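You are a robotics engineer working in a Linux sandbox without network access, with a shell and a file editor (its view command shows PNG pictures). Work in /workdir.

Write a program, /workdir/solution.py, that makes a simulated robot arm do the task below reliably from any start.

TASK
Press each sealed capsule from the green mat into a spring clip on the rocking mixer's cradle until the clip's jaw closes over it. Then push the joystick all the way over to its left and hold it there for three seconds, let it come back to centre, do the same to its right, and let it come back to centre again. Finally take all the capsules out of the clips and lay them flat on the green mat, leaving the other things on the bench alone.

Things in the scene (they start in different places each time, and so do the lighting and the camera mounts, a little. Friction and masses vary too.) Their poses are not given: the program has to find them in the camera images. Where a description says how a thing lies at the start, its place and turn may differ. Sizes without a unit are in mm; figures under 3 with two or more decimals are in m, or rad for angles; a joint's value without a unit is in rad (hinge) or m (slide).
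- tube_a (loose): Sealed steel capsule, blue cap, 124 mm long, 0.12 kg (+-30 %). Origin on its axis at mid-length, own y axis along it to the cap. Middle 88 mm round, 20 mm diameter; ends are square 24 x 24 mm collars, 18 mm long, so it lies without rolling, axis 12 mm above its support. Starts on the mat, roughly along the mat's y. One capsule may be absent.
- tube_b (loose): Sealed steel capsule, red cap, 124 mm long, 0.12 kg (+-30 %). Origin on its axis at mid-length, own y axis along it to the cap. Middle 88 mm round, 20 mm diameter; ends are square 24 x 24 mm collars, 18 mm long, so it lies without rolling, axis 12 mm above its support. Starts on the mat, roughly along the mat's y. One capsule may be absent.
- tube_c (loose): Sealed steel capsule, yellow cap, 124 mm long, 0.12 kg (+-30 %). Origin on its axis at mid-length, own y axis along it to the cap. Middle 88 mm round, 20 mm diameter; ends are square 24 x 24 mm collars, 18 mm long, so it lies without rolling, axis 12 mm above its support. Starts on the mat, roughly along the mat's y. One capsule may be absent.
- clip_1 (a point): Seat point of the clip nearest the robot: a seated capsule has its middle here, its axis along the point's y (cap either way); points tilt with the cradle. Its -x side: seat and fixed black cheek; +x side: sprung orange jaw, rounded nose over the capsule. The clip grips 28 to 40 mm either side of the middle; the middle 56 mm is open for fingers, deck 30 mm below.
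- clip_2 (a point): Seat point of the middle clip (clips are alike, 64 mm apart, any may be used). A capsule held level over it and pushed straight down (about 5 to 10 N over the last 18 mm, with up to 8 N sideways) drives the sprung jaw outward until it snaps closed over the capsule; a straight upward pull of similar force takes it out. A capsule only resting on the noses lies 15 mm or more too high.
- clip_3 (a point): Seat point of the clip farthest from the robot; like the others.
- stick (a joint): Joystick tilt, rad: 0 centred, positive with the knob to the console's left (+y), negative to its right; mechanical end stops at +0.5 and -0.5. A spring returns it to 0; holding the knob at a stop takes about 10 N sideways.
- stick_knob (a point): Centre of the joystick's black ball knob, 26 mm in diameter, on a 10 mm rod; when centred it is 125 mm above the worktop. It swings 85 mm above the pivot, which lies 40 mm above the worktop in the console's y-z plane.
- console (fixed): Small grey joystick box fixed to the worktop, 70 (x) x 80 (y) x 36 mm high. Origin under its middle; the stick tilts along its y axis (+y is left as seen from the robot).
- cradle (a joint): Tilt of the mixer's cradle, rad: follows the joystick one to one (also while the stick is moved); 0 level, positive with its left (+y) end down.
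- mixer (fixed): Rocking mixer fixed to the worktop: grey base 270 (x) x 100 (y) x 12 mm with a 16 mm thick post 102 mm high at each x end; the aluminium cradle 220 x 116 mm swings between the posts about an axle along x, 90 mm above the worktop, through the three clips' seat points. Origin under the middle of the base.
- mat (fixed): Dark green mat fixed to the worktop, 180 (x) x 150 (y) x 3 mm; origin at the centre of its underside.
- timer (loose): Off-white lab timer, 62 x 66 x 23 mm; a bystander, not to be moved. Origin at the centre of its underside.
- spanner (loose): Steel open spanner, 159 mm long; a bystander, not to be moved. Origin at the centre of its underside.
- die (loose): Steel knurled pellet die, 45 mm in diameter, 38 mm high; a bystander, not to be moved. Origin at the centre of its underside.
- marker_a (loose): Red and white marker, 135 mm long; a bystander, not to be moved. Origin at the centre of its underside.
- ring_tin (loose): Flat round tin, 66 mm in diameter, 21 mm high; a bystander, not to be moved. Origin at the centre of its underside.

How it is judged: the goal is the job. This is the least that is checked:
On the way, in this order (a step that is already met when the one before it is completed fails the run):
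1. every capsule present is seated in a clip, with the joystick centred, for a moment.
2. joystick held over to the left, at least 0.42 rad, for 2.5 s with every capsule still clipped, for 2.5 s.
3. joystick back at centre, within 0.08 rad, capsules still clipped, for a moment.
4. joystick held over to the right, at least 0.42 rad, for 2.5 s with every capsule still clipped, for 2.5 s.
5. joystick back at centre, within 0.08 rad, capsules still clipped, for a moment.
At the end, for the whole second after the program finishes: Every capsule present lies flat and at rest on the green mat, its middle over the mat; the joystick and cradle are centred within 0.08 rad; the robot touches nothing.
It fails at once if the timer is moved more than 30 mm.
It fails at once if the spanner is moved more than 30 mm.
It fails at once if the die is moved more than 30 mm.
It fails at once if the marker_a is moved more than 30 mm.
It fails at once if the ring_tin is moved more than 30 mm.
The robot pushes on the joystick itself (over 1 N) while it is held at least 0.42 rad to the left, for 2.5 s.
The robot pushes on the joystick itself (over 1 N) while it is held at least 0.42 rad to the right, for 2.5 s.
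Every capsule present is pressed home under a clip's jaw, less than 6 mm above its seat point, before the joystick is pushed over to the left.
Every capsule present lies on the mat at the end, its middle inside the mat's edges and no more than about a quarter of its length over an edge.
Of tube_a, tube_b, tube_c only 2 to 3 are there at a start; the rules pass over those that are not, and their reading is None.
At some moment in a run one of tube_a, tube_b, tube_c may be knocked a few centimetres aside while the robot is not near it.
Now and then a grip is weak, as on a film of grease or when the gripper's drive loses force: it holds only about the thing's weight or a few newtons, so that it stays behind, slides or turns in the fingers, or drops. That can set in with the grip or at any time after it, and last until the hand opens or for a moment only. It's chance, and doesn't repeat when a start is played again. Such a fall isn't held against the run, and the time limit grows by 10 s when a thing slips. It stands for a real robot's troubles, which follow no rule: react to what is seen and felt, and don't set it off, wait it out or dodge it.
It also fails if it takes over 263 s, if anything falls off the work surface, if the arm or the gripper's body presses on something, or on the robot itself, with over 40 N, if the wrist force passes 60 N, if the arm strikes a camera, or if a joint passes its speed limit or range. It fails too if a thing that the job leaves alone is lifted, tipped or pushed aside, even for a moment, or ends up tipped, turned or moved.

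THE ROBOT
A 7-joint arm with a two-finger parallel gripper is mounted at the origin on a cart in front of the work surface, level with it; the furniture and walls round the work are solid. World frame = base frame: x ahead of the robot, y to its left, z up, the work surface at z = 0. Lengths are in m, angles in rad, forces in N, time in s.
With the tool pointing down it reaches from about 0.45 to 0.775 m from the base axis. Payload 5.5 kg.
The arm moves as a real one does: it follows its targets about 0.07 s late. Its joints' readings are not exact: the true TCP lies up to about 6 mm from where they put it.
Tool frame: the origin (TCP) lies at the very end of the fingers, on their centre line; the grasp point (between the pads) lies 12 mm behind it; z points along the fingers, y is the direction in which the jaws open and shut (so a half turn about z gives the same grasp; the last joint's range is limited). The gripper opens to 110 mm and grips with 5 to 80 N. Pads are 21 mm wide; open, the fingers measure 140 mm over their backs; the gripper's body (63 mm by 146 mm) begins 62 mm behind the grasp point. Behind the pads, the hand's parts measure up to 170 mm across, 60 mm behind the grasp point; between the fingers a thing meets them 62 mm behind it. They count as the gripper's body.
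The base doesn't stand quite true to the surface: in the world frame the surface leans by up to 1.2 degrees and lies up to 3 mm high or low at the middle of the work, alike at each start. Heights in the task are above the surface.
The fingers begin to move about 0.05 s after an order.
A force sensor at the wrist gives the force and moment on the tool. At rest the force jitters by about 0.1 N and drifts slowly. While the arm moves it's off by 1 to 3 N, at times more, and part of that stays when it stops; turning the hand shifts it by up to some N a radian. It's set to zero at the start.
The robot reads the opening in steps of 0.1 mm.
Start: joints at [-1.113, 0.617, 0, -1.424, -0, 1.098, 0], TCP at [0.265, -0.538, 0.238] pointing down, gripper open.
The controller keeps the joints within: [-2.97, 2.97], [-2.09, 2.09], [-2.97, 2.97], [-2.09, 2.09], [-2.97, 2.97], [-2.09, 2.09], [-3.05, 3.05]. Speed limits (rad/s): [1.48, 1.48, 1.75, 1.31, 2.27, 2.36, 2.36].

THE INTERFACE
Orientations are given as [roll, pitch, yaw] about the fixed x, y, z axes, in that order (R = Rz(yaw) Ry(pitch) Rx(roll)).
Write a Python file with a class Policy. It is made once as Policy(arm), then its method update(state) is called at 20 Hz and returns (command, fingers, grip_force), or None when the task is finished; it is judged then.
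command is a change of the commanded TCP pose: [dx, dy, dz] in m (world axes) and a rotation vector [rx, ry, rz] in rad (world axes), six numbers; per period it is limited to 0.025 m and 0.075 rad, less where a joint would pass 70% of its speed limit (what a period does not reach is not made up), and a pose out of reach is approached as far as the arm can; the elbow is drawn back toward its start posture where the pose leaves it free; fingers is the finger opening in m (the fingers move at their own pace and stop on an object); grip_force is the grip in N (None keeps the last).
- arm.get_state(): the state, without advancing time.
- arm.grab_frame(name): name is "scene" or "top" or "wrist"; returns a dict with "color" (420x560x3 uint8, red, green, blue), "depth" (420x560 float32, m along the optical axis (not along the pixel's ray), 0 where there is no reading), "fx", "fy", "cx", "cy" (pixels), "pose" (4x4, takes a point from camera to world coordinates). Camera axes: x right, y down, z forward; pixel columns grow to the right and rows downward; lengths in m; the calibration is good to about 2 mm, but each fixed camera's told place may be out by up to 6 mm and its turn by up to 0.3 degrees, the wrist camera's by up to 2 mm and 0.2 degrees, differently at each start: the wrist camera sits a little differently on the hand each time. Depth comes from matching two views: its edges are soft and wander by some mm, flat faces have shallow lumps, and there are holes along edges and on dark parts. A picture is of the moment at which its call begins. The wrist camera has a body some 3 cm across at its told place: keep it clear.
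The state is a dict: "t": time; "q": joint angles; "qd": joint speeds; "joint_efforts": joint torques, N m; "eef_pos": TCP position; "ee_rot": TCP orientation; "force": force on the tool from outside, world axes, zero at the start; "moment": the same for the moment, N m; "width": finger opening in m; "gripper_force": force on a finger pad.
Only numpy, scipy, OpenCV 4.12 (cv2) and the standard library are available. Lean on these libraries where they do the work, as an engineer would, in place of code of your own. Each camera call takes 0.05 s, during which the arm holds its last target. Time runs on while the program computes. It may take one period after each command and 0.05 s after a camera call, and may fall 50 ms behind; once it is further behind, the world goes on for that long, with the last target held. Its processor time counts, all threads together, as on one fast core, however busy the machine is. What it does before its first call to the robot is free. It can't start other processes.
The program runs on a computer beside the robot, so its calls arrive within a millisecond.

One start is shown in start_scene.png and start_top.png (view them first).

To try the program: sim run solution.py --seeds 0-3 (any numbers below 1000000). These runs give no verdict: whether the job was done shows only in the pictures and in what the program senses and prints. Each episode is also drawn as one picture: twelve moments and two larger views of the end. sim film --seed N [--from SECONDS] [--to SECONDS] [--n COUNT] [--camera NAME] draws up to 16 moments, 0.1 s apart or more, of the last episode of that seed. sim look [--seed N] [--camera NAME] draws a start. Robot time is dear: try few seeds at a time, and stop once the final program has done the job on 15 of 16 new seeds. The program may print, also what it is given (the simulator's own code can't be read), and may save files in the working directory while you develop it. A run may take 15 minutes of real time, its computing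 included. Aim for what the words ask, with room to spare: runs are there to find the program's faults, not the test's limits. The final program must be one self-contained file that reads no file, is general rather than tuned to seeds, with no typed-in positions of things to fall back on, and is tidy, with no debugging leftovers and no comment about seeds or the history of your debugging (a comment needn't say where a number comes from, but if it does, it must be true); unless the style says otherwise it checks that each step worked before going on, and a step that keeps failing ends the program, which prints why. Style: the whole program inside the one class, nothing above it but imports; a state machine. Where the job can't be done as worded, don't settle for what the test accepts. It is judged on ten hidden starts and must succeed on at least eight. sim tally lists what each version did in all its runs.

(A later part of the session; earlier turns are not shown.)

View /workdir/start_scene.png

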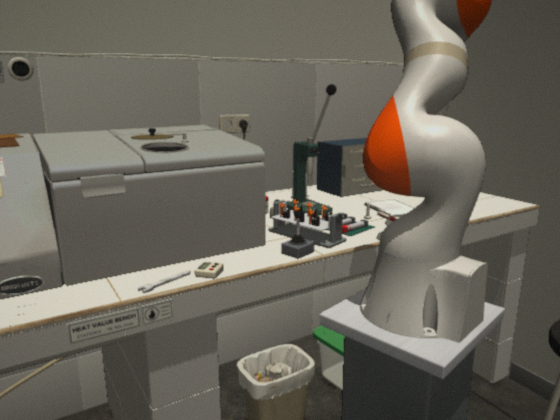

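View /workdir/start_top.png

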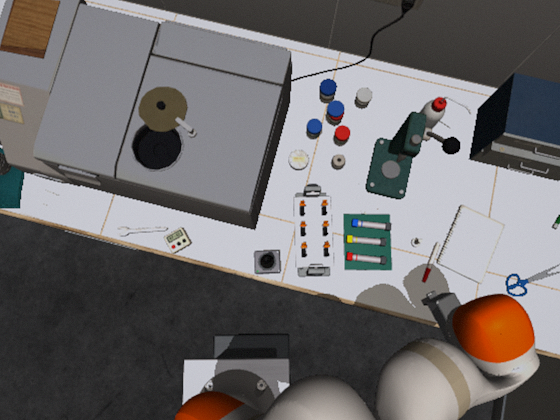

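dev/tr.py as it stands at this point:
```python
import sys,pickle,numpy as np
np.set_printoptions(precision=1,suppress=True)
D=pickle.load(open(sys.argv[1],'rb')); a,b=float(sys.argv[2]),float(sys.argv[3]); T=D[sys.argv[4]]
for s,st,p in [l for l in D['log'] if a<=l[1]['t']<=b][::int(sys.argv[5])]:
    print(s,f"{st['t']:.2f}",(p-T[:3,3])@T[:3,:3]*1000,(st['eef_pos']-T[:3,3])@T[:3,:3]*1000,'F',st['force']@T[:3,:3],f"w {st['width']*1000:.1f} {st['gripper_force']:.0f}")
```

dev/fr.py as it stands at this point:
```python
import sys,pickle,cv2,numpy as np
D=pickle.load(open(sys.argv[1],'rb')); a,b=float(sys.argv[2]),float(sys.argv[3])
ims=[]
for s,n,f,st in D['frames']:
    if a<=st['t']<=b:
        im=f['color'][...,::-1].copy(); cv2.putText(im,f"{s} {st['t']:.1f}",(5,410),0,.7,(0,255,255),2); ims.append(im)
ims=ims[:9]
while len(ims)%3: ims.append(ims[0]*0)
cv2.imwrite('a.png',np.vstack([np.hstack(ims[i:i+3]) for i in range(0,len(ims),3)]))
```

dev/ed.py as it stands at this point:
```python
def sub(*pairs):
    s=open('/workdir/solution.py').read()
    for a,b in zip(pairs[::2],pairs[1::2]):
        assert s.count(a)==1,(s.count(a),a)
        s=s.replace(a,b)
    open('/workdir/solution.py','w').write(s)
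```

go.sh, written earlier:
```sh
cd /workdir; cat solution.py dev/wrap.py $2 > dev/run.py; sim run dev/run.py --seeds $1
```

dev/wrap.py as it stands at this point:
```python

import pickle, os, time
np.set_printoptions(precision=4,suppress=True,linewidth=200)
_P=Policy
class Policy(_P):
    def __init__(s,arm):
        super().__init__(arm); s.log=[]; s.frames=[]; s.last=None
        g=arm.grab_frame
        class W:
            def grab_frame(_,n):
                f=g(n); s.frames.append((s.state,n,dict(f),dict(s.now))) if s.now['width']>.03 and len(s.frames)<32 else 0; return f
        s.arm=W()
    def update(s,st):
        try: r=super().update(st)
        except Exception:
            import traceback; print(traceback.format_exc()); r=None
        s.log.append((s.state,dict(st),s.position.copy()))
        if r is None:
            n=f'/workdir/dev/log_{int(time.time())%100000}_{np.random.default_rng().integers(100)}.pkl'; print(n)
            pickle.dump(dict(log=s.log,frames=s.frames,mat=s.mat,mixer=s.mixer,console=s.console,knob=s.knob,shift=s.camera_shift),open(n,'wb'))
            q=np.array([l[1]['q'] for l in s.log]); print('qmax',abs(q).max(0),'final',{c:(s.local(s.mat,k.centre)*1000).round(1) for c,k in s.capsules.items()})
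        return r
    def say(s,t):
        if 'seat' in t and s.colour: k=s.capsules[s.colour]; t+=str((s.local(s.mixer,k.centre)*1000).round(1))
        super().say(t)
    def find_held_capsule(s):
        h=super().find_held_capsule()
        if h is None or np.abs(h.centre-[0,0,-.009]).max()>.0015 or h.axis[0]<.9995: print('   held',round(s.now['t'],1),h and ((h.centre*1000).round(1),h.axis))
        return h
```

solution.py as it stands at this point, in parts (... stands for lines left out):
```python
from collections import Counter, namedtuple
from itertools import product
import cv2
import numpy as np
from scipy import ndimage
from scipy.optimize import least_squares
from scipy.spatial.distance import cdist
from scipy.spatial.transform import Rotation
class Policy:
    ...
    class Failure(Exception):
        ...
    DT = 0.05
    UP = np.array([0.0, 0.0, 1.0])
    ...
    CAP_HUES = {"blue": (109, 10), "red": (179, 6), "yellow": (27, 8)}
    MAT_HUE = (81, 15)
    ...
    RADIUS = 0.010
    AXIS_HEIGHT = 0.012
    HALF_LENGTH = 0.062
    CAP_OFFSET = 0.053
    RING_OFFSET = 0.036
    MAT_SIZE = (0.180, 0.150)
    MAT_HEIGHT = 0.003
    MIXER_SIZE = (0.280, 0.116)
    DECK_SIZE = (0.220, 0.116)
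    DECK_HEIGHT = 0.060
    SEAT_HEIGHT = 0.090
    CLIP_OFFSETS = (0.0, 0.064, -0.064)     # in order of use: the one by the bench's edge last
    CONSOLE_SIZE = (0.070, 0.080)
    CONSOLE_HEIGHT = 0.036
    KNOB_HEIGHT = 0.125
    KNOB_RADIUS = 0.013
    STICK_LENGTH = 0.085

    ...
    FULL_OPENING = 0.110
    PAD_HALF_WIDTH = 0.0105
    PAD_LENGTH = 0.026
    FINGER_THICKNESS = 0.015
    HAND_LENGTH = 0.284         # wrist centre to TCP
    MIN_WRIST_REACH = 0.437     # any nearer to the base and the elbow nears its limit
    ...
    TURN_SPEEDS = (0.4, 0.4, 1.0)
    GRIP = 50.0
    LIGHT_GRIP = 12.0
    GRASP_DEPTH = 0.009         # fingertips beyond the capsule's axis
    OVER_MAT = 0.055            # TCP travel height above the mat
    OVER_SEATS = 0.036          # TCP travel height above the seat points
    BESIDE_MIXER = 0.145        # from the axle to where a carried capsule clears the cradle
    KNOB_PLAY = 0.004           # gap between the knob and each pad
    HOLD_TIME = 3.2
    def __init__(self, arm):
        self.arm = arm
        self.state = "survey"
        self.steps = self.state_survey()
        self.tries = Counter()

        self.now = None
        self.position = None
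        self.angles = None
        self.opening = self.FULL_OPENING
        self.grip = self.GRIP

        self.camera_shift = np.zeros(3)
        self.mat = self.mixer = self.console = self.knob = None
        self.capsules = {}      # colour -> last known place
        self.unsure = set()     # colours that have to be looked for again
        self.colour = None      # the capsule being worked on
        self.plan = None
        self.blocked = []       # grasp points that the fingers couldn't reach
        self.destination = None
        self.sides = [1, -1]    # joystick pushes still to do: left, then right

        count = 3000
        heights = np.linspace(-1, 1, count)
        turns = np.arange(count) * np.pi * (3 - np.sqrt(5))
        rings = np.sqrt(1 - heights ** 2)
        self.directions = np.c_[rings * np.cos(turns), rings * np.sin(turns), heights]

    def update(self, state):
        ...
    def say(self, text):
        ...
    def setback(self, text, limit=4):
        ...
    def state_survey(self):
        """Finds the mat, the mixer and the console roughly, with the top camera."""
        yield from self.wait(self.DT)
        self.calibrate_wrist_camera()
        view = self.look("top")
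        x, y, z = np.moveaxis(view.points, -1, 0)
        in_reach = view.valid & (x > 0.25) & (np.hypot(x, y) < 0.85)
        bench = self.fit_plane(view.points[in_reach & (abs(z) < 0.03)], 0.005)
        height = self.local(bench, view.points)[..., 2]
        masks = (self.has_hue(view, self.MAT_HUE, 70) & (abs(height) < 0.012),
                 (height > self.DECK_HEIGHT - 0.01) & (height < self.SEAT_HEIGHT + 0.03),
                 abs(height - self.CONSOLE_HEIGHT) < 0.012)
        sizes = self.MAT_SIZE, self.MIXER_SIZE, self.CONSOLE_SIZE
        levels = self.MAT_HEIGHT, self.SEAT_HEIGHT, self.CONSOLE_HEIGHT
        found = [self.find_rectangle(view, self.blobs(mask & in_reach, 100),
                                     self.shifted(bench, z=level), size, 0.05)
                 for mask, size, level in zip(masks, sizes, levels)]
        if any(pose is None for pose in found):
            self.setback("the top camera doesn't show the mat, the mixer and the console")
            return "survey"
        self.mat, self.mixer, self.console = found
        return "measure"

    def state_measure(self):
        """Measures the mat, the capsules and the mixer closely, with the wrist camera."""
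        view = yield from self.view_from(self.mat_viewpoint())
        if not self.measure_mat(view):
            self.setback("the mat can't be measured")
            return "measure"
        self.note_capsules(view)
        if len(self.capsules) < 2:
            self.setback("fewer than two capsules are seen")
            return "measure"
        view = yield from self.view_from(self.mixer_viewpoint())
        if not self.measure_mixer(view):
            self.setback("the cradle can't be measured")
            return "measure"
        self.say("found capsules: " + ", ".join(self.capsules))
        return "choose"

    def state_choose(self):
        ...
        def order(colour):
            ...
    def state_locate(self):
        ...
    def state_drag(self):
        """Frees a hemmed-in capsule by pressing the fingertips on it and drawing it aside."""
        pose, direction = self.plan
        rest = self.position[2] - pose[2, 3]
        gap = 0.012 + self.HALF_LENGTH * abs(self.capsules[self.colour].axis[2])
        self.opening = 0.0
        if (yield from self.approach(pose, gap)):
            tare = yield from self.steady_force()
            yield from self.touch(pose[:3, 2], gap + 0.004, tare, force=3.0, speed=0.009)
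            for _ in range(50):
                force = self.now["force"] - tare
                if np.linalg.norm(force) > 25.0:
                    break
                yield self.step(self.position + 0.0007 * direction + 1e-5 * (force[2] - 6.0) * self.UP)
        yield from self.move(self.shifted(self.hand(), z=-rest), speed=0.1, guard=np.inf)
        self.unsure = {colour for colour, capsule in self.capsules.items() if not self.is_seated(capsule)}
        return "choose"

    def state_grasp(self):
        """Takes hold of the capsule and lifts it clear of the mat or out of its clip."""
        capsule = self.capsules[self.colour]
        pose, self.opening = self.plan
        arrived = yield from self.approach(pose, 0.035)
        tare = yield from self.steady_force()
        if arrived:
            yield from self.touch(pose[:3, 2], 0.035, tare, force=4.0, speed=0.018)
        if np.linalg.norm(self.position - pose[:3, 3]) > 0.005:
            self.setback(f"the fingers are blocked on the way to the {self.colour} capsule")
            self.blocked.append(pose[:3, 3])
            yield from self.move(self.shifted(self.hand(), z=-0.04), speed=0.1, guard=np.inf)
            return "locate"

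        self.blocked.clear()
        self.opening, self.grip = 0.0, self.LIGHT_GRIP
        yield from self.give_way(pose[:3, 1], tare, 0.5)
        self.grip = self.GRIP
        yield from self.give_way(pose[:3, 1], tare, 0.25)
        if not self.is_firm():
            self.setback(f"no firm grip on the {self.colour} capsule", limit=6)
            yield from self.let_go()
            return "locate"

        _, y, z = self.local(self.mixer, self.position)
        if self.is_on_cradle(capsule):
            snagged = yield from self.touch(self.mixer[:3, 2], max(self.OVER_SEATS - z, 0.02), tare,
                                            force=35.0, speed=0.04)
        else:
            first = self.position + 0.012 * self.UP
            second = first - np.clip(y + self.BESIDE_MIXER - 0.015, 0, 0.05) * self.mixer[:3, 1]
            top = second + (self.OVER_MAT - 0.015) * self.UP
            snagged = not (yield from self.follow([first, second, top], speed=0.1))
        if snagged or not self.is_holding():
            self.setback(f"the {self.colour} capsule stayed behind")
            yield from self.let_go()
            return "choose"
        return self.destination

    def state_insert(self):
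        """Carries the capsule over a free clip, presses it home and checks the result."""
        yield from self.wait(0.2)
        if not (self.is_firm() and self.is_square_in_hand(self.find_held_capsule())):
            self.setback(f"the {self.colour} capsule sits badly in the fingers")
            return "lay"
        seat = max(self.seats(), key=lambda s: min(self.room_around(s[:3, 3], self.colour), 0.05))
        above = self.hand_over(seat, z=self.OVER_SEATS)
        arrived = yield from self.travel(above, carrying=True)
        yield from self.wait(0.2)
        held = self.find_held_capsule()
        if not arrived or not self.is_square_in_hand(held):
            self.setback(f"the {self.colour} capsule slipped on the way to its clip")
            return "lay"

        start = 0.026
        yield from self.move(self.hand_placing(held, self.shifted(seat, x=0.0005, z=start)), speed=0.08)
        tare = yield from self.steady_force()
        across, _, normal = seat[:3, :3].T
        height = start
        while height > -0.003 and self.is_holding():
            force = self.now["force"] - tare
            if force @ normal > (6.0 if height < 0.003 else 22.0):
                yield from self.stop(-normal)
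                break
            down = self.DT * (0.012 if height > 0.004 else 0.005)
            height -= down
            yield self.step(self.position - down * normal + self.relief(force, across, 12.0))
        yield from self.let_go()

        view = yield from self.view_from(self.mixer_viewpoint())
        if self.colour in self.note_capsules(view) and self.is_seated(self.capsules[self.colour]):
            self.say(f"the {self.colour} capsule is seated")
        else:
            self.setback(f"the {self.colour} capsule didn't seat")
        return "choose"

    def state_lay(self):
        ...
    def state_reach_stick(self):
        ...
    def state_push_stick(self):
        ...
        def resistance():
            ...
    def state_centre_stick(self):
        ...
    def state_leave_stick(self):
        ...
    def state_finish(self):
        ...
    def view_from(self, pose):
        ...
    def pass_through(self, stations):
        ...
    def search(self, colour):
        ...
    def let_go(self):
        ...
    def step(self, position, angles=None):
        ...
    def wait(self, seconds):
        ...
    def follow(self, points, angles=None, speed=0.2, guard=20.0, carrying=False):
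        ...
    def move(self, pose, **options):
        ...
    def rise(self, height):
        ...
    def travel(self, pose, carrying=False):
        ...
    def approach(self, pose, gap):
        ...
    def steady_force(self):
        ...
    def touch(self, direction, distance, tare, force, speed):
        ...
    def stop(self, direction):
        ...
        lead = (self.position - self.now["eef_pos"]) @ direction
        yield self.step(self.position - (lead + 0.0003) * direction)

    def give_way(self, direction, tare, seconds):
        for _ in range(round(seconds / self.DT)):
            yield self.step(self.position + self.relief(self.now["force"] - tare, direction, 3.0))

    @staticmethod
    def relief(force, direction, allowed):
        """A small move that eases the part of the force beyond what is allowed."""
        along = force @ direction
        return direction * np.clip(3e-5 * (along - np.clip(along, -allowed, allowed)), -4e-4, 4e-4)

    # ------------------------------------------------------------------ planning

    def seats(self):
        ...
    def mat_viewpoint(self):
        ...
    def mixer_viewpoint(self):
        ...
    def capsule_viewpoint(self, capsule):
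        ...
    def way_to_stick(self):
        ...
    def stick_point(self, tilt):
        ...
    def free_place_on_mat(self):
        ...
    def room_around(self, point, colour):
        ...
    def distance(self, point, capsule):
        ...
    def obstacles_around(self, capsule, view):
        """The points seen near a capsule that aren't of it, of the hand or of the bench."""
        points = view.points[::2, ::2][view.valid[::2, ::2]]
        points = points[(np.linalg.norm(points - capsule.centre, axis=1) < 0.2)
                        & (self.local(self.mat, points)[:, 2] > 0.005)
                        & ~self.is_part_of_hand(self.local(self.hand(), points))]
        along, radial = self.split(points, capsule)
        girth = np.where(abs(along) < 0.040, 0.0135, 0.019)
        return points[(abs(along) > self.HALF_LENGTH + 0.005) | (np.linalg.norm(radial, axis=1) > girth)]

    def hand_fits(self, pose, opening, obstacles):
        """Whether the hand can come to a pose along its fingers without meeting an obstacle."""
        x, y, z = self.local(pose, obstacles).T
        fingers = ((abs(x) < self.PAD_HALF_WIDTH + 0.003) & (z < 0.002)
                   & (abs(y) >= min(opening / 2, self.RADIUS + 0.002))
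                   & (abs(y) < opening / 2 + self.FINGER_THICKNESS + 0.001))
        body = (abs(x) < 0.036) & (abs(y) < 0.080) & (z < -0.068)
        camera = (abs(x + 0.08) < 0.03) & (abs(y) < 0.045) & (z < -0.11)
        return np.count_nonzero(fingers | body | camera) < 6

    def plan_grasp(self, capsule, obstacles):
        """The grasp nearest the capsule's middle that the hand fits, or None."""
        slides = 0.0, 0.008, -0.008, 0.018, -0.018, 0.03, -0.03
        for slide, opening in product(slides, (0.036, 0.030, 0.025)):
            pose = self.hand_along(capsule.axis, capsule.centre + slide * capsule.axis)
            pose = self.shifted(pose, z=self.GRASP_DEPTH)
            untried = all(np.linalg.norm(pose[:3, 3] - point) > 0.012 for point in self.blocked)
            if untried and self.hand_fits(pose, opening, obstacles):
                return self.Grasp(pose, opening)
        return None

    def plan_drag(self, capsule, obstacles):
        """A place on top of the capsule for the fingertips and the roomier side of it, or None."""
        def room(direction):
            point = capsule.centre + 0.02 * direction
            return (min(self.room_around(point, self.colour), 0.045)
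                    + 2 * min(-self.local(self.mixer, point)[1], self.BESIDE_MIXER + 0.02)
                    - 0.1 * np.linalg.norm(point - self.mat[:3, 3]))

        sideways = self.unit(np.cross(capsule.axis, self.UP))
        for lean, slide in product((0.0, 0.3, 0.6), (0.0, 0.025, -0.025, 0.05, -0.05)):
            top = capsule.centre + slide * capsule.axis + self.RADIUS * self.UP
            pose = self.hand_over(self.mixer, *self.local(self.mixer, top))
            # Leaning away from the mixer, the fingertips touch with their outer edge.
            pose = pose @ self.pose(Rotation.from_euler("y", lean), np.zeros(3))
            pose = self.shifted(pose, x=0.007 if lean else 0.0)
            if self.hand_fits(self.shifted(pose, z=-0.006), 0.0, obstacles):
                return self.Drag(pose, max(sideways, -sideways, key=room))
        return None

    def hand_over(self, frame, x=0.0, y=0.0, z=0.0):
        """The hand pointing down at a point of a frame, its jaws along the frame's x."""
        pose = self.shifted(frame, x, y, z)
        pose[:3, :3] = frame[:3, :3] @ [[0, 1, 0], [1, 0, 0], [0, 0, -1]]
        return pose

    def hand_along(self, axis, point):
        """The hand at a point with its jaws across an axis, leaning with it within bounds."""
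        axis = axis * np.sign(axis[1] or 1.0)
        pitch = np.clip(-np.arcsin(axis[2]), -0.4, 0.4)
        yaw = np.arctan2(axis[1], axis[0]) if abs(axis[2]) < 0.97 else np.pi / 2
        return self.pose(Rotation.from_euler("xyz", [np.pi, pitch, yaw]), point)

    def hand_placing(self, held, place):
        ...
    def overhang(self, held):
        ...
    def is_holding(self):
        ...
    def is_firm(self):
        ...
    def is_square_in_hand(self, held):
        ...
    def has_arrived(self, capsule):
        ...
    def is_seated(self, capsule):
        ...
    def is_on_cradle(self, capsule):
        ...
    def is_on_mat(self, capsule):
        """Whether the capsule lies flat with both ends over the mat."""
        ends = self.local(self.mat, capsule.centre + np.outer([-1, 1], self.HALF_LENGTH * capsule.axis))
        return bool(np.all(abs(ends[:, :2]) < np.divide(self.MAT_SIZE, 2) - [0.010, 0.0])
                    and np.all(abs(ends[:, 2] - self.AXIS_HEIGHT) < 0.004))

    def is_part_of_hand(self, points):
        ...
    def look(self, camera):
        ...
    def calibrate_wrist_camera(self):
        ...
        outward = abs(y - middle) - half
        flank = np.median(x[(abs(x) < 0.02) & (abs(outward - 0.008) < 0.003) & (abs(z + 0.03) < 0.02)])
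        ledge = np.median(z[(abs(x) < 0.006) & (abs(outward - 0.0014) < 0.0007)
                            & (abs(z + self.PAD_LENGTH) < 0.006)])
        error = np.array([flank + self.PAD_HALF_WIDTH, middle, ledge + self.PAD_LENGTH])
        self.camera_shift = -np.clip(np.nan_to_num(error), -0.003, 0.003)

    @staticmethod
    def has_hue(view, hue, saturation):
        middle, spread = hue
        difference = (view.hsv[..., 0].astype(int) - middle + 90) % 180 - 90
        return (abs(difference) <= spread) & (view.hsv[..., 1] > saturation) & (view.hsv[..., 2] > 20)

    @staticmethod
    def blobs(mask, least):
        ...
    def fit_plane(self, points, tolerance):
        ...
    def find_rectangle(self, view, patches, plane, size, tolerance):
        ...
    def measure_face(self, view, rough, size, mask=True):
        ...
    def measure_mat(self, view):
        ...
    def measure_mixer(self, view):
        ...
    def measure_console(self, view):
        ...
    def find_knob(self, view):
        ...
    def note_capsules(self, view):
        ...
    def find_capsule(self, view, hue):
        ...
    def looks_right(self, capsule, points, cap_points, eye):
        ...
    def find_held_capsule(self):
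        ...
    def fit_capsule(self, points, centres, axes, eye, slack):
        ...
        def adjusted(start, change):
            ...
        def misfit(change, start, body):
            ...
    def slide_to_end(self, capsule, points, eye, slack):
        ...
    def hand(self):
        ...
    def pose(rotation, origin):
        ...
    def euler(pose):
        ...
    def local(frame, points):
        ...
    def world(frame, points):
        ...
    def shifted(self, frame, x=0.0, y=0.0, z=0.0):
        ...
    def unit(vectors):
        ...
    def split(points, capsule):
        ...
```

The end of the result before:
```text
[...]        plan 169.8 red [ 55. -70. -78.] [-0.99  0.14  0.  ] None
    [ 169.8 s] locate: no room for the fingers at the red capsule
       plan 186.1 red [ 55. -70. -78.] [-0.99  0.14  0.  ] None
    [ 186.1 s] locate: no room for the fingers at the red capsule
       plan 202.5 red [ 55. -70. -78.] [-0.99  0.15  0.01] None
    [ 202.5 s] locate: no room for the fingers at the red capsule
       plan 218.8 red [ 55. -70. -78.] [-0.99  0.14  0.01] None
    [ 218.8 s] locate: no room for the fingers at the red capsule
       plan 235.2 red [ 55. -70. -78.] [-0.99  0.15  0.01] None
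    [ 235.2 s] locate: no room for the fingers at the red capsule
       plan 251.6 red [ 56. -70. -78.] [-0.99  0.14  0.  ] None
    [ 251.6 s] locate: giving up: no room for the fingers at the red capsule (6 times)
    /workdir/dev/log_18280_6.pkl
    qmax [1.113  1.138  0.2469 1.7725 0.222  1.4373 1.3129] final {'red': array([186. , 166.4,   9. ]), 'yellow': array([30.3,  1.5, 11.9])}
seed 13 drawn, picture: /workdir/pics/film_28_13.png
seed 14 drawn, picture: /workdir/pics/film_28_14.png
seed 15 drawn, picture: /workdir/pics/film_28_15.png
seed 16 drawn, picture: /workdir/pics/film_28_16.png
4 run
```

```bash
cd /workdir/dev; python3 tr.py log_18287_23.pkl 107 108.5 mixer 3; echo; python3 tr.py log_18280_6.pkl 66 67.4 mixer 3; echo; python3 tr.py log_18200_42.pkl 89 90.5 mixer 3;echo; python3 tr.py log_18200_42.pkl 134.7 136.2 mixer 2; echo; python3 tr.py log_18280_6.pkl 172 179 mixer 6;echo; python3 tr.py log_18287_23.pkl 192.8 193.8 mixer 3; python3 fr.py log_18200_42.pkl 121 132; cp a.png b.png; python3 fr.py log_18280_6.pkl 165 187; python3 -c "
import cv2,numpy as np;cv2.imwrite('a.png',np.vstack([cv2.imread('b.png'),cv2.imread('a.png')]))"
```

View /workdir/dev/a.png

```text
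grasp 107.04 [  26.3 -116.6  -52.2] [  26.3 -116.6  -51.3] F [0.1 0.1 0.1] w 36.1 0
grasp 107.19 [  26.3 -116.6  -54.9] [  26.4 -116.6  -52.9] F [ 0.3 -0.2  0.8] w 36.1 0
grasp 107.34 [  26.3 -116.6  -57.6] [  26.3 -116.6  -55.6] F [-0.  -0.1  0.2] w 36.1 0
grasp 107.49 [  26.3 -116.6  -60.3] [  26.3 -116.6  -58.3] F [0.5 0.3 0.1] w 36.1 0
grasp 107.64 [  26.3 -116.6  -63. ] [  26.3 -116.6  -61. ] F [ 0.5 -0.5  0. ] w 36.1 0
grasp 107.79 [  26.3 -116.6  -65.6] [  26.4 -116.6  -63.7] F [-0.1 -0.1  0.9] w 36.1 0
grasp 107.94 [  26.3 -116.6  -68.3] [  26.4 -116.7  -66.3] F [ 0.1 -0.9  2.1] w 36.1 0
grasp 108.09 [  26.3 -116.6  -71. ] [  26.5 -116.7  -68.9] F [ 0.3 -1.1  2.8] w 36.1 0
grasp 108.24 [  26.3 -116.6  -73.7] [  26.5 -116.7  -71.6] F [ 1.  -0.9  3.9] w 36.1 0
grasp 108.39 [  26.3 -116.6  -71.6] [  26.4 -116.7  -72.4] F [ 1.  -0.3  3.7] w 36.1 0

grasp 66.03 [ -11.5 -124.3  -52.7] [ -11.5 -124.3  -51.8] F [-0.2  0.3  0.1] w 36.1 0
grasp 66.18 [ -11.5 -124.3  -55.4] [ -11.5 -124.3  -53.5] F [-0.1  0.4  0. ] w 36.1 0
grasp 66.33 [ -11.5 -124.3  -58.1] [ -11.5 -124.3  -56.2] F [ 0.   0.  -0.3] w 36.1 0
grasp 66.48 [ -11.5 -124.3  -60.8] [ -11.5 -124.3  -58.9] F [-0.1  0.3  0.6] w 36.1 0
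grasp 66.63 [ -11.5 -124.3  -63.5] [ -11.5 -124.3  -61.6] F [-0.2 -0.1  0.2] w 36.1 0
grasp 66.78 [ -11.5 -124.3  -66.2] [ -11.5 -124.4  -64.2] F [ 0.2 -0.5  1.3] w 36.1 0
grasp 66.93 [ -11.5 -124.4  -68.9] [ -11.4 -124.4  -66.9] F [-0.1 -0.9  2.8] w 36.1 0
grasp 67.08 [ -11.5 -124.4  -71.6] [ -11.4 -124.5  -69.5] F [ 0.3 -1.5  4. ] w 36.1 0
grasp 67.23 [ -11.5 -124.4  -69.5] [ -11.5 -124.4  -70.4] F [ 0.  -0.4  4.1] w 36.1 0
grasp 67.38 [ -11.5 -124.4  -63.5] [ -11.5 -124.3  -68.4] F [0.3 0.4 0.6] w 36.1 0

grasp 89.02 [ -78.2 -114.9  -51.9] [ -78.2 -114.9  -51.9] F [ 0.1 -0.6  0.2] w 36.1 0
grasp 89.17 [ -78.2 -114.9  -51.9] [ -78.2 -114.9  -52. ] F [-0.1 -0.1  0.2] w 36.1 0
grasp 89.32 [ -78.2 -114.9  -52.8] [ -78.2 -114.9  -51.9] F [ 0.  -0.1 -0. ] w 36.1 0
grasp 89.47 [ -78.2 -114.9  -55.5] [ -78.2 -114.9  -53.6] F [-0.2  0.2  0. ] w 36.1 0
grasp 89.62 [ -78.2 -114.9  -58.2] [ -78.2 -114.9  -56.3] F [ 0.2  0.2 -0.3] w 36.1 0
grasp 89.77 [ -78.2 -114.9  -60.9] [ -78.2 -114.9  -59. ] F [ 0.1 -0.3  0.1] w 36.1 0
grasp 89.92 [ -78.2 -114.9  -63.6] [ -78.2 -114.9  -61.7] F [ 0.4 -0.6  0.2] w 36.1 0
grasp 90.07 [ -78.2 -115.   -66.3] [ -78.2 -114.9  -64.4] F [-0.2 -0.7  0.2] w 36.1 0
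grasp 90.22 [ -78.2 -115.   -69. ] [ -78.2 -115.2  -67. ] F [-1.5 -4.1  2.6] w 36.1 0
grasp 90.37 [ -78.2 -115.   -69.3] [ -78.3 -115.5  -69.6] F [-1.7 -7.2  4.5] w 36.1 0

grasp 134.72 [  79.5 -119.6  -86.5] [  79.5 -119.6  -84.6] F [-0.3 -0.2 -0.2] w 36.1 0
grasp 134.82 [  79.5 -119.6  -87.4] [  79.5 -119.6  -86.4] F [-0.  -0.3  0.2] w 36.1 0
grasp 134.93 [  79.5 -119.6  -87.4] [  79.4 -119.5  -87.4] F [-0.2 -0.4 -0.5] w 26.8 0
grasp 135.03 [  79.5 -119.6  -87.4] [  79.4 -119.5  -87.4] F [-0.3 -0.1 -0.5] w 19.6 12
grasp 135.12 [  79.5 -119.6  -87.4] [  79.4 -119.5  -87.4] F [-0.2 -0.1 -0.6] w 19.6 12
grasp 135.22 [  79.5 -119.6  -87.4] [  79.4 -119.5  -87.4] F [-0.3 -0.1 -0.6] w 19.6 12
grasp 135.32 [  79.5 -119.6  -87.4] [  79.4 -119.5  -87.4] F [-0.2 -0.1 -0.6] w 19.6 12
grasp 135.43 [  79.5 -119.6  -87.4] [  79.4 -119.5  -87.4] F [-0.2 -0.  -0.7] w 19.2 50
grasp 135.53 [  79.5 -119.6  -87.4] [  79.4 -119.5  -87.4] F [-0.1 -0.1 -0.7] w 19.2 50
grasp 135.62 [  79.5 -119.6  -86.8] [  79.4 -119.5  -87.4] F [-0.2 -0.2 -1.2] w 19.2 50
grasp 135.72 [  79.5 -119.9  -84.2] [  79.4 -119.5  -86.9] F [-0.3  0.1 -2. ] w 19.2 50
grasp 135.82 [  79.4 -121.8  -79.5] [  79.3 -119.9  -84.5] F [-0.4  0.5 -1.8] w 19.2 50
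grasp 135.93 [  79.4 -125.6  -74.3] [  79.1 -121.1  -80.3] F [-5.7 12.1 -4.5] w 19.2 50
grasp 136.03 [  78.7 -121.9  -78. ] [  78.4 -122.2  -76.7] F [-9.7 20.  -1.6] w 19.2 50
grasp 136.12 [  78.7 -121.9  -78. ] [  78.6 -121.6  -78.1] F [-0.2 -0.2 -0.5] w 26.8 0

drag 172.03 [ 54.7 -81.6  -6.3] [ 54.7 -83.5  -0.2] F [-0.8 -0.   0.7] w 0.4 0
drag 172.32 [ 54.7 -76.3 -23.3] [ 54.7 -78.2 -17.2] F [-0.3 -0.   0.3] w 0.4 0
drag 172.62 [ 54.7 -71.1 -40.2] [ 54.7 -73.  -34.1] F [-1.4 -0.5  0.6] w 0.4 0
drag 172.93 [ 54.7 -67.  -53.4] [ 54.7 -68.  -50.2] F [-0.3 -0.2  0.4] w 0.4 0
drag 173.22 [ 54.7 -66.7 -54.4] [ 54.7 -66.7 -54.4] F [-0.6 -0.1  0.4] w 0.4 0
drag 173.53 [ 54.7 -66.2 -56.1] [ 54.7 -66.5 -55.1] F [-0.3  0.1  0.1] w 0.4 0
drag 173.82 [ 54.7 -65.4 -58.6] [ 54.7 -65.7 -57.7] F [-0.5 -0.1  0.2] w 0.4 0
drag 174.12 [ 54.7 -64.6 -61.2] [ 54.7 -64.9 -60.3] F [-1.1 -0.4  0.3] w 0.4 0
drag 174.43 [ 54.7 -63.8 -63.7] [ 54.7 -64.1 -62.8] F [-0.9 -0.   0.1] w 0.4 0
drag 174.72 [ 54.6 -64.2 -64.7] [ 54.7 -63.5 -65. ] F [-2.  -1.3  5.5] w 0.4 3
drag 175.03 [ 54.1 -68.4 -65. ] [ 54.3 -66.9 -64.9] F [-0.7  0.1  0.2] w 0.4 0
drag 175.32 [ 53.6 -72.6 -65.4] [ 53.8 -71.1 -65.2] F [-0.8  0.2 -0. ] w 0.4 0
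drag 175.62 [ 53.1 -76.7 -65.7] [ 53.3 -75.2 -65.6] F [-0.4 -0.2  0.3] w 0.4 0
drag 175.93 [ 52.6 -80.9 -66.1] [ 52.8 -79.4 -65.9] F [-0.5 -0.3  0.1] w 0.4 0
drag 176.22 [ 52.1 -85.1 -66.4] [ 52.2 -83.6 -66.3] F [-0.7 -0.2  0.4] w 0.4 0
drag 176.53 [ 51.5 -89.3 -66.8] [ 51.7 -87.7 -66.7] F [-0.6  0.   0.2] w 0.4 0
drag 176.82 [ 51.  -93.4 -67.1] [ 51.2 -91.9 -67. ] F [-0.7  0.4  0.3] w 0.4 0
drag 177.12 [ 50.5 -97.6 -67.5] [ 50.7 -96.1 -67.3] F [-0.5 -0.1  0. ] w 0.4 0
drag 177.43 [  50.4 -100.2  -61.3] [ 50.4 -98.7 -66. ] F [-0.7  0.3 -0.9] w 0.4 0
drag 177.72 [  50.5 -108.1  -35.1] [  50.4 -105.   -45.1] F [-0.3  0.3  1. ] w 0.4 0
drag 178.03 [  50.5 -116.4   -7.3] [  50.5 -113.4  -17.3] F [-0.7 -0.5 -0.4] w 0.4 0
drag 178.32 [  50.5 -124.6   20. ] [  50.5 -121.8   10.5] F [ 0.8 -0.1 -0.9] w 0.4 0
drag 178.62 [  50.5 -127.6   29.8] [  50.6 -127.4   29.1] F [-1.1  0.1  0.8] w 0.4 0
choose 178.93 [  50.5 -127.5   46.2] [  50.4 -127.6   35.2] F [-0.6 -0.9 -1.6] w 0.4 0

grasp 192.83 [  44.5 -137.8  -55.6] [  44.9 -137.7  -53.7] F [ 0.3  0.8 -0.1] w 36.1 0
grasp 192.98 [  43.8 -137.9  -58.2] [  44.3 -137.8  -56.3] F [ 0.7  0.2 -0.4] w 36.1 0
grasp 193.13 [  43.2 -137.9  -60.8] [  43.7 -137.9  -58.8] F [ 1.1 -0.6  1.1] w 36.1 0
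grasp 193.28 [  42.6 -138.   -63.4] [  43.1 -138.1  -61.4] F [ 1.3 -1.2  1.9] w 36.1 0
grasp 193.43 [  42.  -138.1  -66. ] [  42.5 -138.2  -64. ] F [ 1.5 -2.3  2.6] w 36.1 0
grasp 193.58 [  41.9 -138.1  -66.2] [  42.  -138.4  -66.5] F [ 2.6 -2.3  4. ] w 36.1 0
grasp 193.73 [  42.3 -138.1  -64.6] [  42.  -138.4  -65.9] F [ 1.1 -2.5  2.8] w 36.1 0
```

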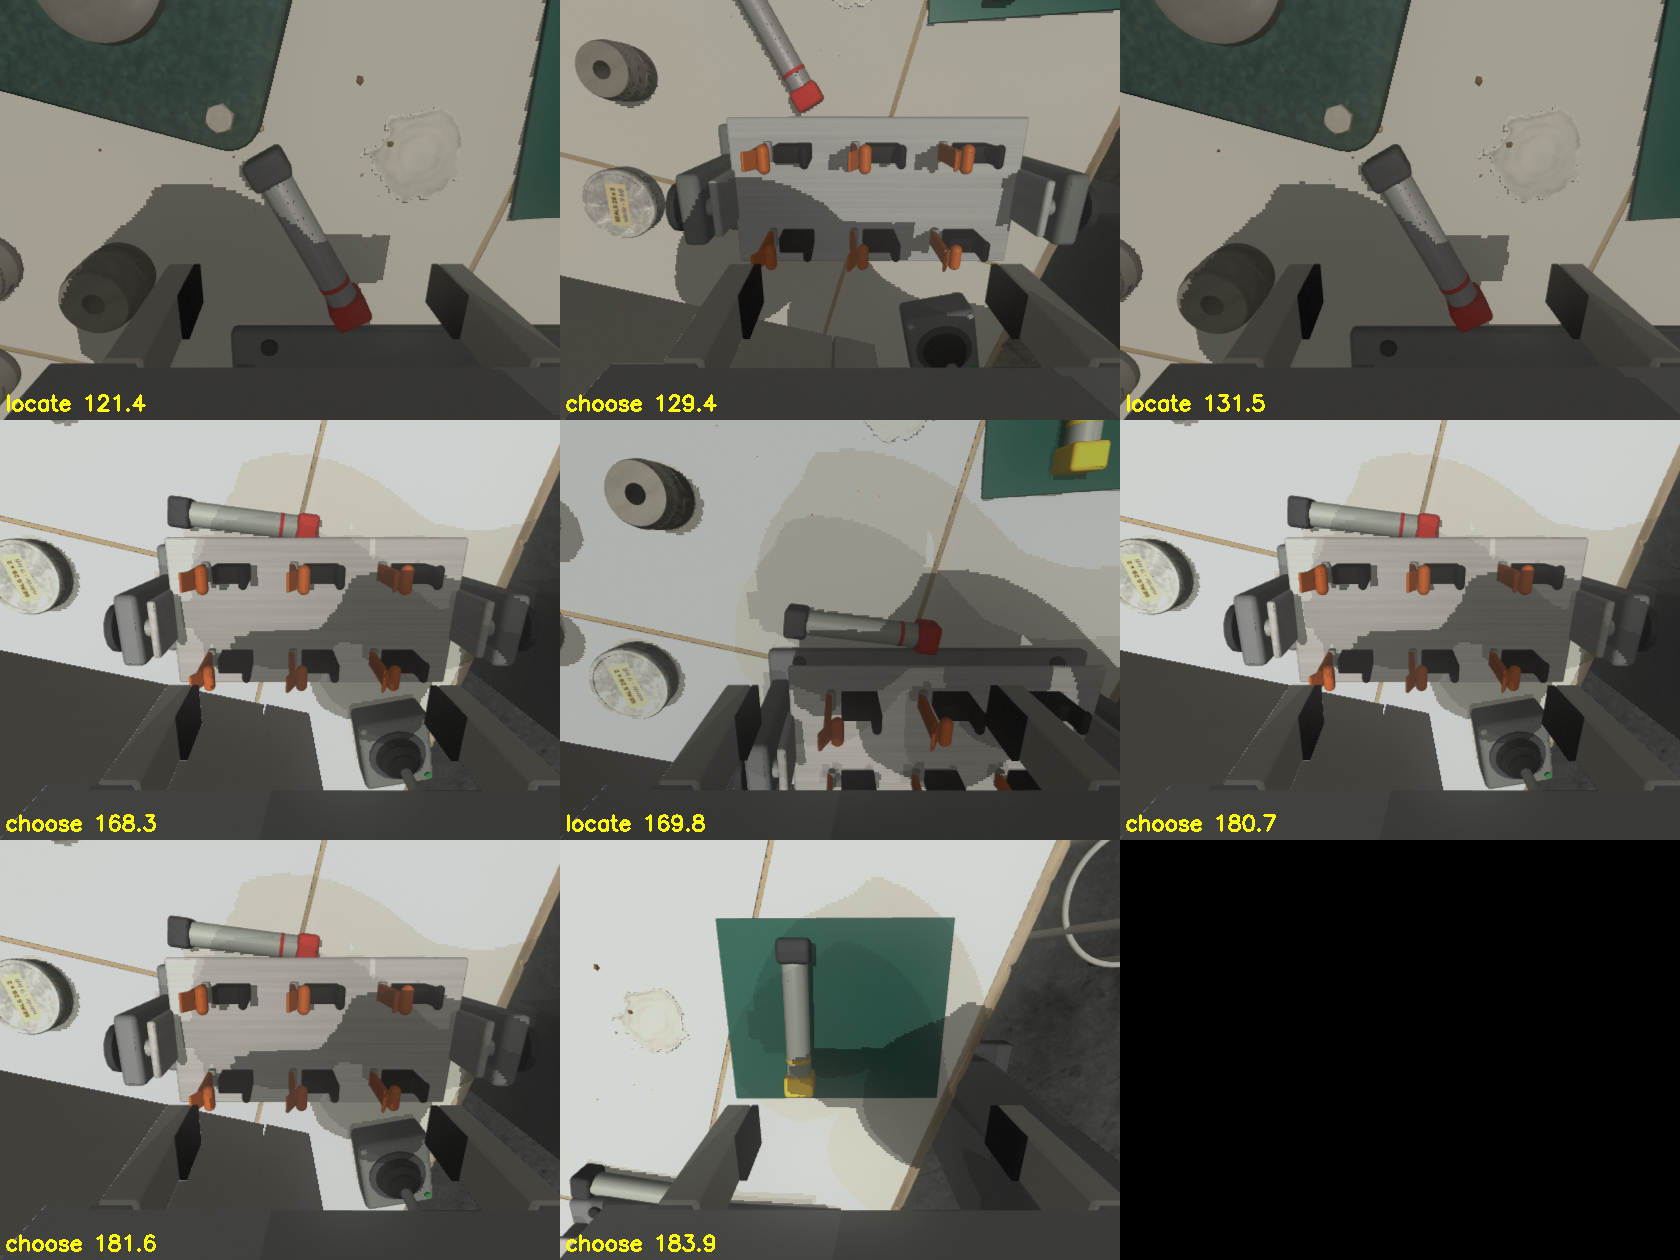

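```bash
cd /workdir/dev; python3 - <<'E'
from ed import sub
s=open('/workdir/solution.py').read()
def between(a,b): i=s.index(a); return s[i:s.index(b,i)]
sub("CLIP_OFFSETS = (0.0, 0.064, -0.064)     # in order of use: the one by the bench's edge last",'CLIP_OFFSETS = (-0.064, 0.0, 0.064)',
'''        self.capsules = {} ''','''        self.fixtures = None    # points on the empty mixer and on the tall things round it
        self.capsules = {} ''',
'''        self.mat, self.mixer, self.console = found
''','''        self.mat, self.mixer, self.console = found

        tall = view.points[in_reach & (height > 0.15)]
        arm = np.linspace([0.0, 0.0], self.position[:2], 20)
        self.fixtures = tall[cdist(tall[:, :2], arm).min(axis=1) > 0.16]
''',
'''        self.say("found capsules''','''        points = view.points[::2, ::2][view.valid[::2, ::2]]
        on_mixer = np.all(abs(self.local(self.mixer, points)) < [0.15, 0.06, 0.035], axis=1)
        self.fixtures = np.vstack([self.fixtures, points[on_mixer]])
        self.say("found capsules''',
'''The points seen near a capsule that aren't of it, of the hand or of the bench."""''','''Points on everything near a capsule but itself and the bench, in view or remembered."""''',
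'''        return points[(abs(along) > self.HALF_LENGTH + 0.005) | (np.linalg.norm(radial, axis=1) > girth)]''',
'''        seen = points[(abs(along) > self.HALF_LENGTH + 0.005) | (np.linalg.norm(radial, axis=1) > girth)]
        top = np.mgrid[-1:1:9j, -1:1:42j, 1:1:1j].reshape(3, -1).T
        top = top * [self.AXIS_HEIGHT, self.HALF_LENGTH, self.AXIS_HEIGHT] @ self.mixer[:3, :3].T
        seated = [other.centre + top for other in self.capsules.values()
                  if other is not capsule and self.is_seated(other)]
        return np.vstack([seen, self.fixtures, *seated])''',
'''        return np.count_nonzero(fingers | body | camera) < 6''','''        wrist = (np.hypot(x, y) < 0.09) & (abs(z + self.HAND_LENGTH) < 0.10)
        return np.count_nonzero(fingers | body | camera | wrist) < 6''',
'body = (abs(x) < 0.036) & (abs(y) < 0.080) & (z < -0.068)','body = (abs(x) < 0.036) & (abs(y) < 0.080) & (z < -0.068) & (z > -0.25)',
'(abs(y) < 0.045) & (z < -0.11)','(abs(y) < 0.045) & (z < -0.11) & (z > -0.22)',
'''        for slide, opening in product(slides, (0.036, 0.030, 0.025)):
            pose = self.hand_along(capsule.axis, capsule.centre + slide * capsule.axis)''',
'''        for lean, slide, opening in product((0.3, 0.0), slides, (0.036, 0.030, 0.025)):
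            pose = self.hand_along(capsule.axis, capsule.centre + slide * capsule.axis, lean)''',
'''    def hand_along(self, axis, point):
        """The hand at a point with its jaws across an axis, leaning with it within bounds."""''','''    def hand_along(self, axis, point, lean):
        """The hand at a point with its jaws across an axis, following its slope up to lean."""''',
'np.clip(-np.arcsin(axis[2]), -0.4, 0.4)','np.clip(-np.arcsin(axis[2]), -lean, lean)',
between('        sideways = self.unit(np.cross(capsule.axis','    def hand_over'),
'''        sideways = self.unit(np.cross(capsule.axis, self.UP))
        direction = max(sideways, -sideways, key=room)
        for lean, slide in product((0.0, 0.3, 0.5, 0.7), (0.0, 0.028, -0.028, 0.053, -0.053)):
            top = capsule.centre + slide * capsule.axis + self.RADIUS * self.UP - 0.004 * direction
            pose = self.hand_over(self.mixer, *self.local(self.mixer, top))
            # Leaning away from the mixer, the fingertips hook on with their lower edge.
            pose = pose @ self.pose(Rotation.from_euler("y", lean), np.zeros(3))
            pose = self.shifted(pose, x=self.PAD_HALF_WIDTH if lean else 0.0)
            if self.hand_fits(self.shifted(pose, z=-0.006), 0.0, obstacles):
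                return self.Drag(pose, direction)
        return None

''',
between('            for _ in range(50):','        yield from self.move(self.shifted(self.hand(), z=-rest)'),
'''            start = self.position
            for _ in range(100):
                force = self.now["force"] - tare
                if np.linalg.norm(force) > 25.0 or (self.position - start) @ direction > 0.035:
                    break
                pull = 0.0007 if np.linalg.norm(force) > 3.0 else 0.0001
                yield self.step(self.position + pull * direction + 1.2e-5 * (force[2] - 7.0) * self.UP)
''',
'''        self.unsure = {colour for colour, capsule in self.capsules.items() if not self.is_seated(capsule)}''',
'''        self.unsure = {colour for colour, capsule in self.capsules.items()
                       if self.distance(pose[:3, 3], capsule) < 0.07}''',
between('        _, y, z = self.local(self.mixer, self.position)\n        if self.is_on_cradle','        if snagged or'),
'''        if self.is_on_cradle(capsule):
            height = max(self.OVER_SEATS - self.local(self.mixer, self.position)[2], 0.02)
            snagged = yield from self.touch(self.mixer[:3, 2], height, tare, force=30.0, speed=0.04)
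        else:
            # An end may lie under the cradle's edge: draw it out before going higher.
            nearest = self.local(self.mixer, self.ends(capsule))[:, 1].max()
            under = np.clip(nearest + self.DECK_SIZE[1] / 2 + 0.015, 0.0, 0.05)
            first = self.position + 0.026 * self.UP
            second = first - under * self.mixer[:3, 1]
            snagged = not (yield from self.follow([first, second, second + 0.026 * self.UP], speed=0.07))
''',
'self.local(self.mat, capsule.centre + np.outer([-1, 1], self.HALF_LENGTH * capsule.axis))','self.local(self.mat, self.ends(capsule))',
'''    @staticmethod
    def split(''','''    def ends(self, capsule):
        return capsule.centre + np.outer([-1, 1], self.HALF_LENGTH * capsule.axis)

    @staticmethod
    def split(''')
s=open('wrap.py').read()
s=s.replace("shift=s.camera_shift)","shift=s.camera_shift,fix=s.fixtures)")
s=s.replace("        return r\n    def say","""            T=s.fixtures[s.fixtures[:,2]>.15]; cw=[];cb=[]
            for l in s.log[::3]:
                Q=Rotation.from_euler('xyz',l[1]['ee_rot']).inv().apply(T-l[1]['eef_pos'])
                cw.append((np.sort(np.linalg.norm(Q-[0,0,-.284],axis=1))[3].round(3),l[0]))
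                cb.append((np.sort(np.linalg.norm(np.maximum(abs(Q-[0,0,-.115])-[.0315,.073,.041],0),axis=1))[3].round(3),l[0]))
            print('clear wrist centre',*min(cw),'body',*min(cb))
        return r
    def say""")
open('wrap.py','w').write(s)
E
rm log_*; sh go.sh 17-20 dev/drop.py | grep -v -e held -e 'slipped on' -e drawn
```

```text
seed 17: ran (133.52 s, 2.47 s of it while the program computed)
  peaks (forces smoothed over 0.04 s; joint_speed as a share of its limit): {'wrist_N': 16.04, 'joint_speed': 0.47}
  printed:
    [   4.4 s] measure: found capsules: blue, red
      INJECT drop 13.4 -0.023
    [  14.0 s] lay: the blue capsule dropped
       plan 17.9 blue [-66.  -1.   7.] [0.01 1.   0.02] (0.036, array([ 0., -0., -9.]))
    [  30.1 s] insert: the blue capsule is seated[-64.1  -0.3  -0. ]
      INJECT drop 38.6 -0.081
    [  39.4 s] lay: the red capsule dropped
       plan 42.9 red [-10. -69. -32.] [-0.58  0.18  0.79] None
    [  42.9 s] locate: no room for the fingers at the red capsule
       plan 62.0 red [ -8. -82. -76.] [-0.97  0.25 -0.03] None
    [  62.0 s] locate: no room for the fingers at the red capsule
       plan 73.3 red [ -17. -115.  -75.] [-0.96  0.26  0.01] None
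    [  73.3 s] locate: no room for the fingers at the red capsule
       plan 82.0 red [ -25. -148.  -75.] [-0.96  0.27  0.01] (0.036, array([ 0.,  0., -9.]))
    [  96.7 s] insert: the red capsule is seated[-0.   0.9 -0.1]
      INJECT drop 104.3 -0.141
    [ 104.8 s] lay: the blue capsule dropped
      INJECT drop 114.7 -0.078
    [ 115.2 s] lay: the red capsule dropped
       plan 118.9 red [ -75. -130.  -76.] [ 0.23  0.97 -0.02] (0.036, array([ 0., -0., -9.]))
    [ 130.5 s] lay: the red capsule lies on the mat
    [ 131.5 s] finish: all capsules are back on the mat
    /workdir/dev/log_18451_65.pkl
    qmax [1.113  1.191  0.2088 1.6253 0.2313 1.137  1.1911] final {'blue': array([50. ,  9.1, 11.9]), 'red': array([-29.8,  -0.1,  12. ])}
    clear wrist centre 0.117 locate body 0.131 choose
seed 18: ran (171.72 s, 3.92 s of it while the program computed)
  peaks (forces smoothed over 0.04 s; joint_speed as a share of its limit): {'wrist_N': 12.78, 'joint_speed': 0.53}
  printed:
    [   4.5 s] measure: found capsules: blue, red, yellow
      INJECT drop 13.2 -0.129
    [  13.9 s] lay: the blue capsule dropped
       plan 17.8 yellow [-119. -185.  -75.] [-0.54  0.84  0.  ] (0.036, array([ 0., -0., -9.]))
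      INJECT drop 24.6 -0.073
    [  25.3 s] lay: the yellow capsule dropped
       plan 29.3 yellow [-64. -44.  -3.] [-0.19  0.74  0.65] None
    [  29.3 s] locate: no room for the fingers at the yellow capsule
       plan 44.6 yellow [-62. -48.  -5.] [-0.16  0.88  0.46] (0.036, array([ 18.,   0., -12.]))
    [  52.2 s] insert: the yellow capsule sits badly in the fingers
    [  59.6 s] lay: the yellow capsule lies on the mat
    [  74.2 s] insert: the yellow capsule is seated[-64.3  -0.3  -0. ]
    [  89.7 s] insert: the blue capsule is seated[-0.1  0.8 -0.1]
       plan 92.2 red [ -47. -223.  -76.] [0.21 0.98 0.03] (0.036, array([-0., -0., -9.]))
    [ 105.8 s] insert: the red capsule is seated[64.1  0.8 -0.1]
      INJECT drop 113.1 -0.057
    [ 113.6 s] lay: the yellow capsule dropped
       plan 117.3 yellow [ -41. -132.  -76.] [-0.42  0.91 -0.02] (0.036, array([-0., -0., -9.]))
    [ 129.3 s] lay: the yellow capsule lies on the mat
      INJECT drop 137.4 -0.126
    [ 137.9 s] lay: the blue capsule dropped
    [ 153.5 s] lay: the blue capsule lies on the mat
    [ 168.6 s] lay: the red capsule lies on the mat
    [ 169.6 s] finish: all capsules are back on the mat
    /workdir/dev/log_18495_22.pkl
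    qmax [1.113  1.1456 0.1287 1.6435 0.1353 1.2691 1.2377] final {'blue': array([52.5,  1.3, 12. ]), 'red': array([-51.3,   0. ,  11.9]), 'yellow': array([  6.4, -11.8,  12.1])}
    clear wrist centre 0.124 insert body 0.109 locate
seed 19: ran (128.31 s, 1.66 s of it while the program computed)
  peaks (forces smoothed over 0.04 s; joint_speed as a share of its limit): {'wrist_N': 11.09, 'joint_speed': 0.39}
  printed:
    [   4.6 s] measure: found capsules: blue, yellow
      INJECT drop 13.2 -0.11
    [  13.8 s] lay: the yellow capsule dropped
       plan 19.6 yellow [-129. -174.  -76.] [-0.57 -0.82 -0.03] (0.036, array([-0.,  0., -9.]))
      INJECT drop 26.9 -0.013
    [  27.5 s] lay: the yellow capsule dropped
       plan 31.3 yellow [-66.   1.   7.] [ 0.05 -1.   -0.  ] (0.036, array([ 0., -0., -9.]))
    [  43.3 s] insert: the yellow capsule is seated[-64.3   0.1  -0. ]
    [  58.6 s] insert: the blue capsule is seated[-0.   0.3 -0. ]
      INJECT drop 65.8 -0.048
    [  66.3 s] lay: the yellow capsule dropped
       plan 69.8 yellow [ -97. -107.  -76.] [ 0.86 -0.52  0.03] None
    [  69.8 s] locate: no room for the fingers at the yellow capsule
       plan 80.5 yellow [-115. -132.  -76.] [ 0.64 -0.77  0.02] (0.036, array([-0., -0., -9.]))
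    [  84.7 s] grasp: no firm grip on the yellow capsule
       plan 87.3 yellow [-115. -131.  -76.] [ 0.64 -0.77  0.02] (0.036, array([-0.,  0., -9.]))
    [  99.5 s] lay: the yellow capsule lies on the mat
      INJECT drop 106.8 -0.029
    [ 107.3 s] lay: the blue capsule dropped
       plan 110.8 blue [ -78. -109.  -76.] [-0.74 -0.68  0.03] (0.036, array([-0.,  0., -9.]))
    [ 125.4 s] lay: the blue capsule lies on the mat
    [ 126.3 s] finish: all capsules are back on the mat
    /workdir/dev/log_18450_52.pkl
    qmax [1.113  1.0826 0.194  1.7011 0.1846 1.0983 1.8434] final {'blue': array([-29.4,   0.5,  12.1]), 'yellow': array([29.3, -4.7, 12. ])}
    clear wrist centre 0.154 grasp body 0.068 locate
seed 20: stopped at 0.75 s: the program stopped with an error, or used up its computing time (0.75 s)
  peaks (forces smoothed over 0.04 s; joint_speed as a share of its limit): {'wrist_N': 0.02, 'joint_speed': 0.0}
  printed:
    Traceback (most recent call last):
      File "/workdir/dev/run.py", line 1063, in update
        r=super().update(st)
      File "/workdir/dev/run.py", line 1041, in update
        T=s.fixtures[s.fixtures[:,2]>.15]; cw=[];cb=[]
                     ~~~~~~~~~~^^^^^
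    TypeError: 'NoneType' object is not subscriptable
    [   0.1 s] survey: the top camera doesn't show the mat, the mixer and the console
    [   0.2 s] survey: the top camera doesn't show the mat, the mixer and the console
    [   0.3 s] survey: the top camera doesn't show the mat, the mixer and the console
    [   0.5 s] survey: the top camera doesn't show the mat, the mixer and the console
    [   0.7 s] survey: giving up: the top camera doesn't show the mat, the mixer and the console (5 times)
    /workdir/dev/log_18343_42.pkl
    qmax [1.113  0.6173 0.     1.4244 0.     1.0983 0.    ] final {}
4 run
```

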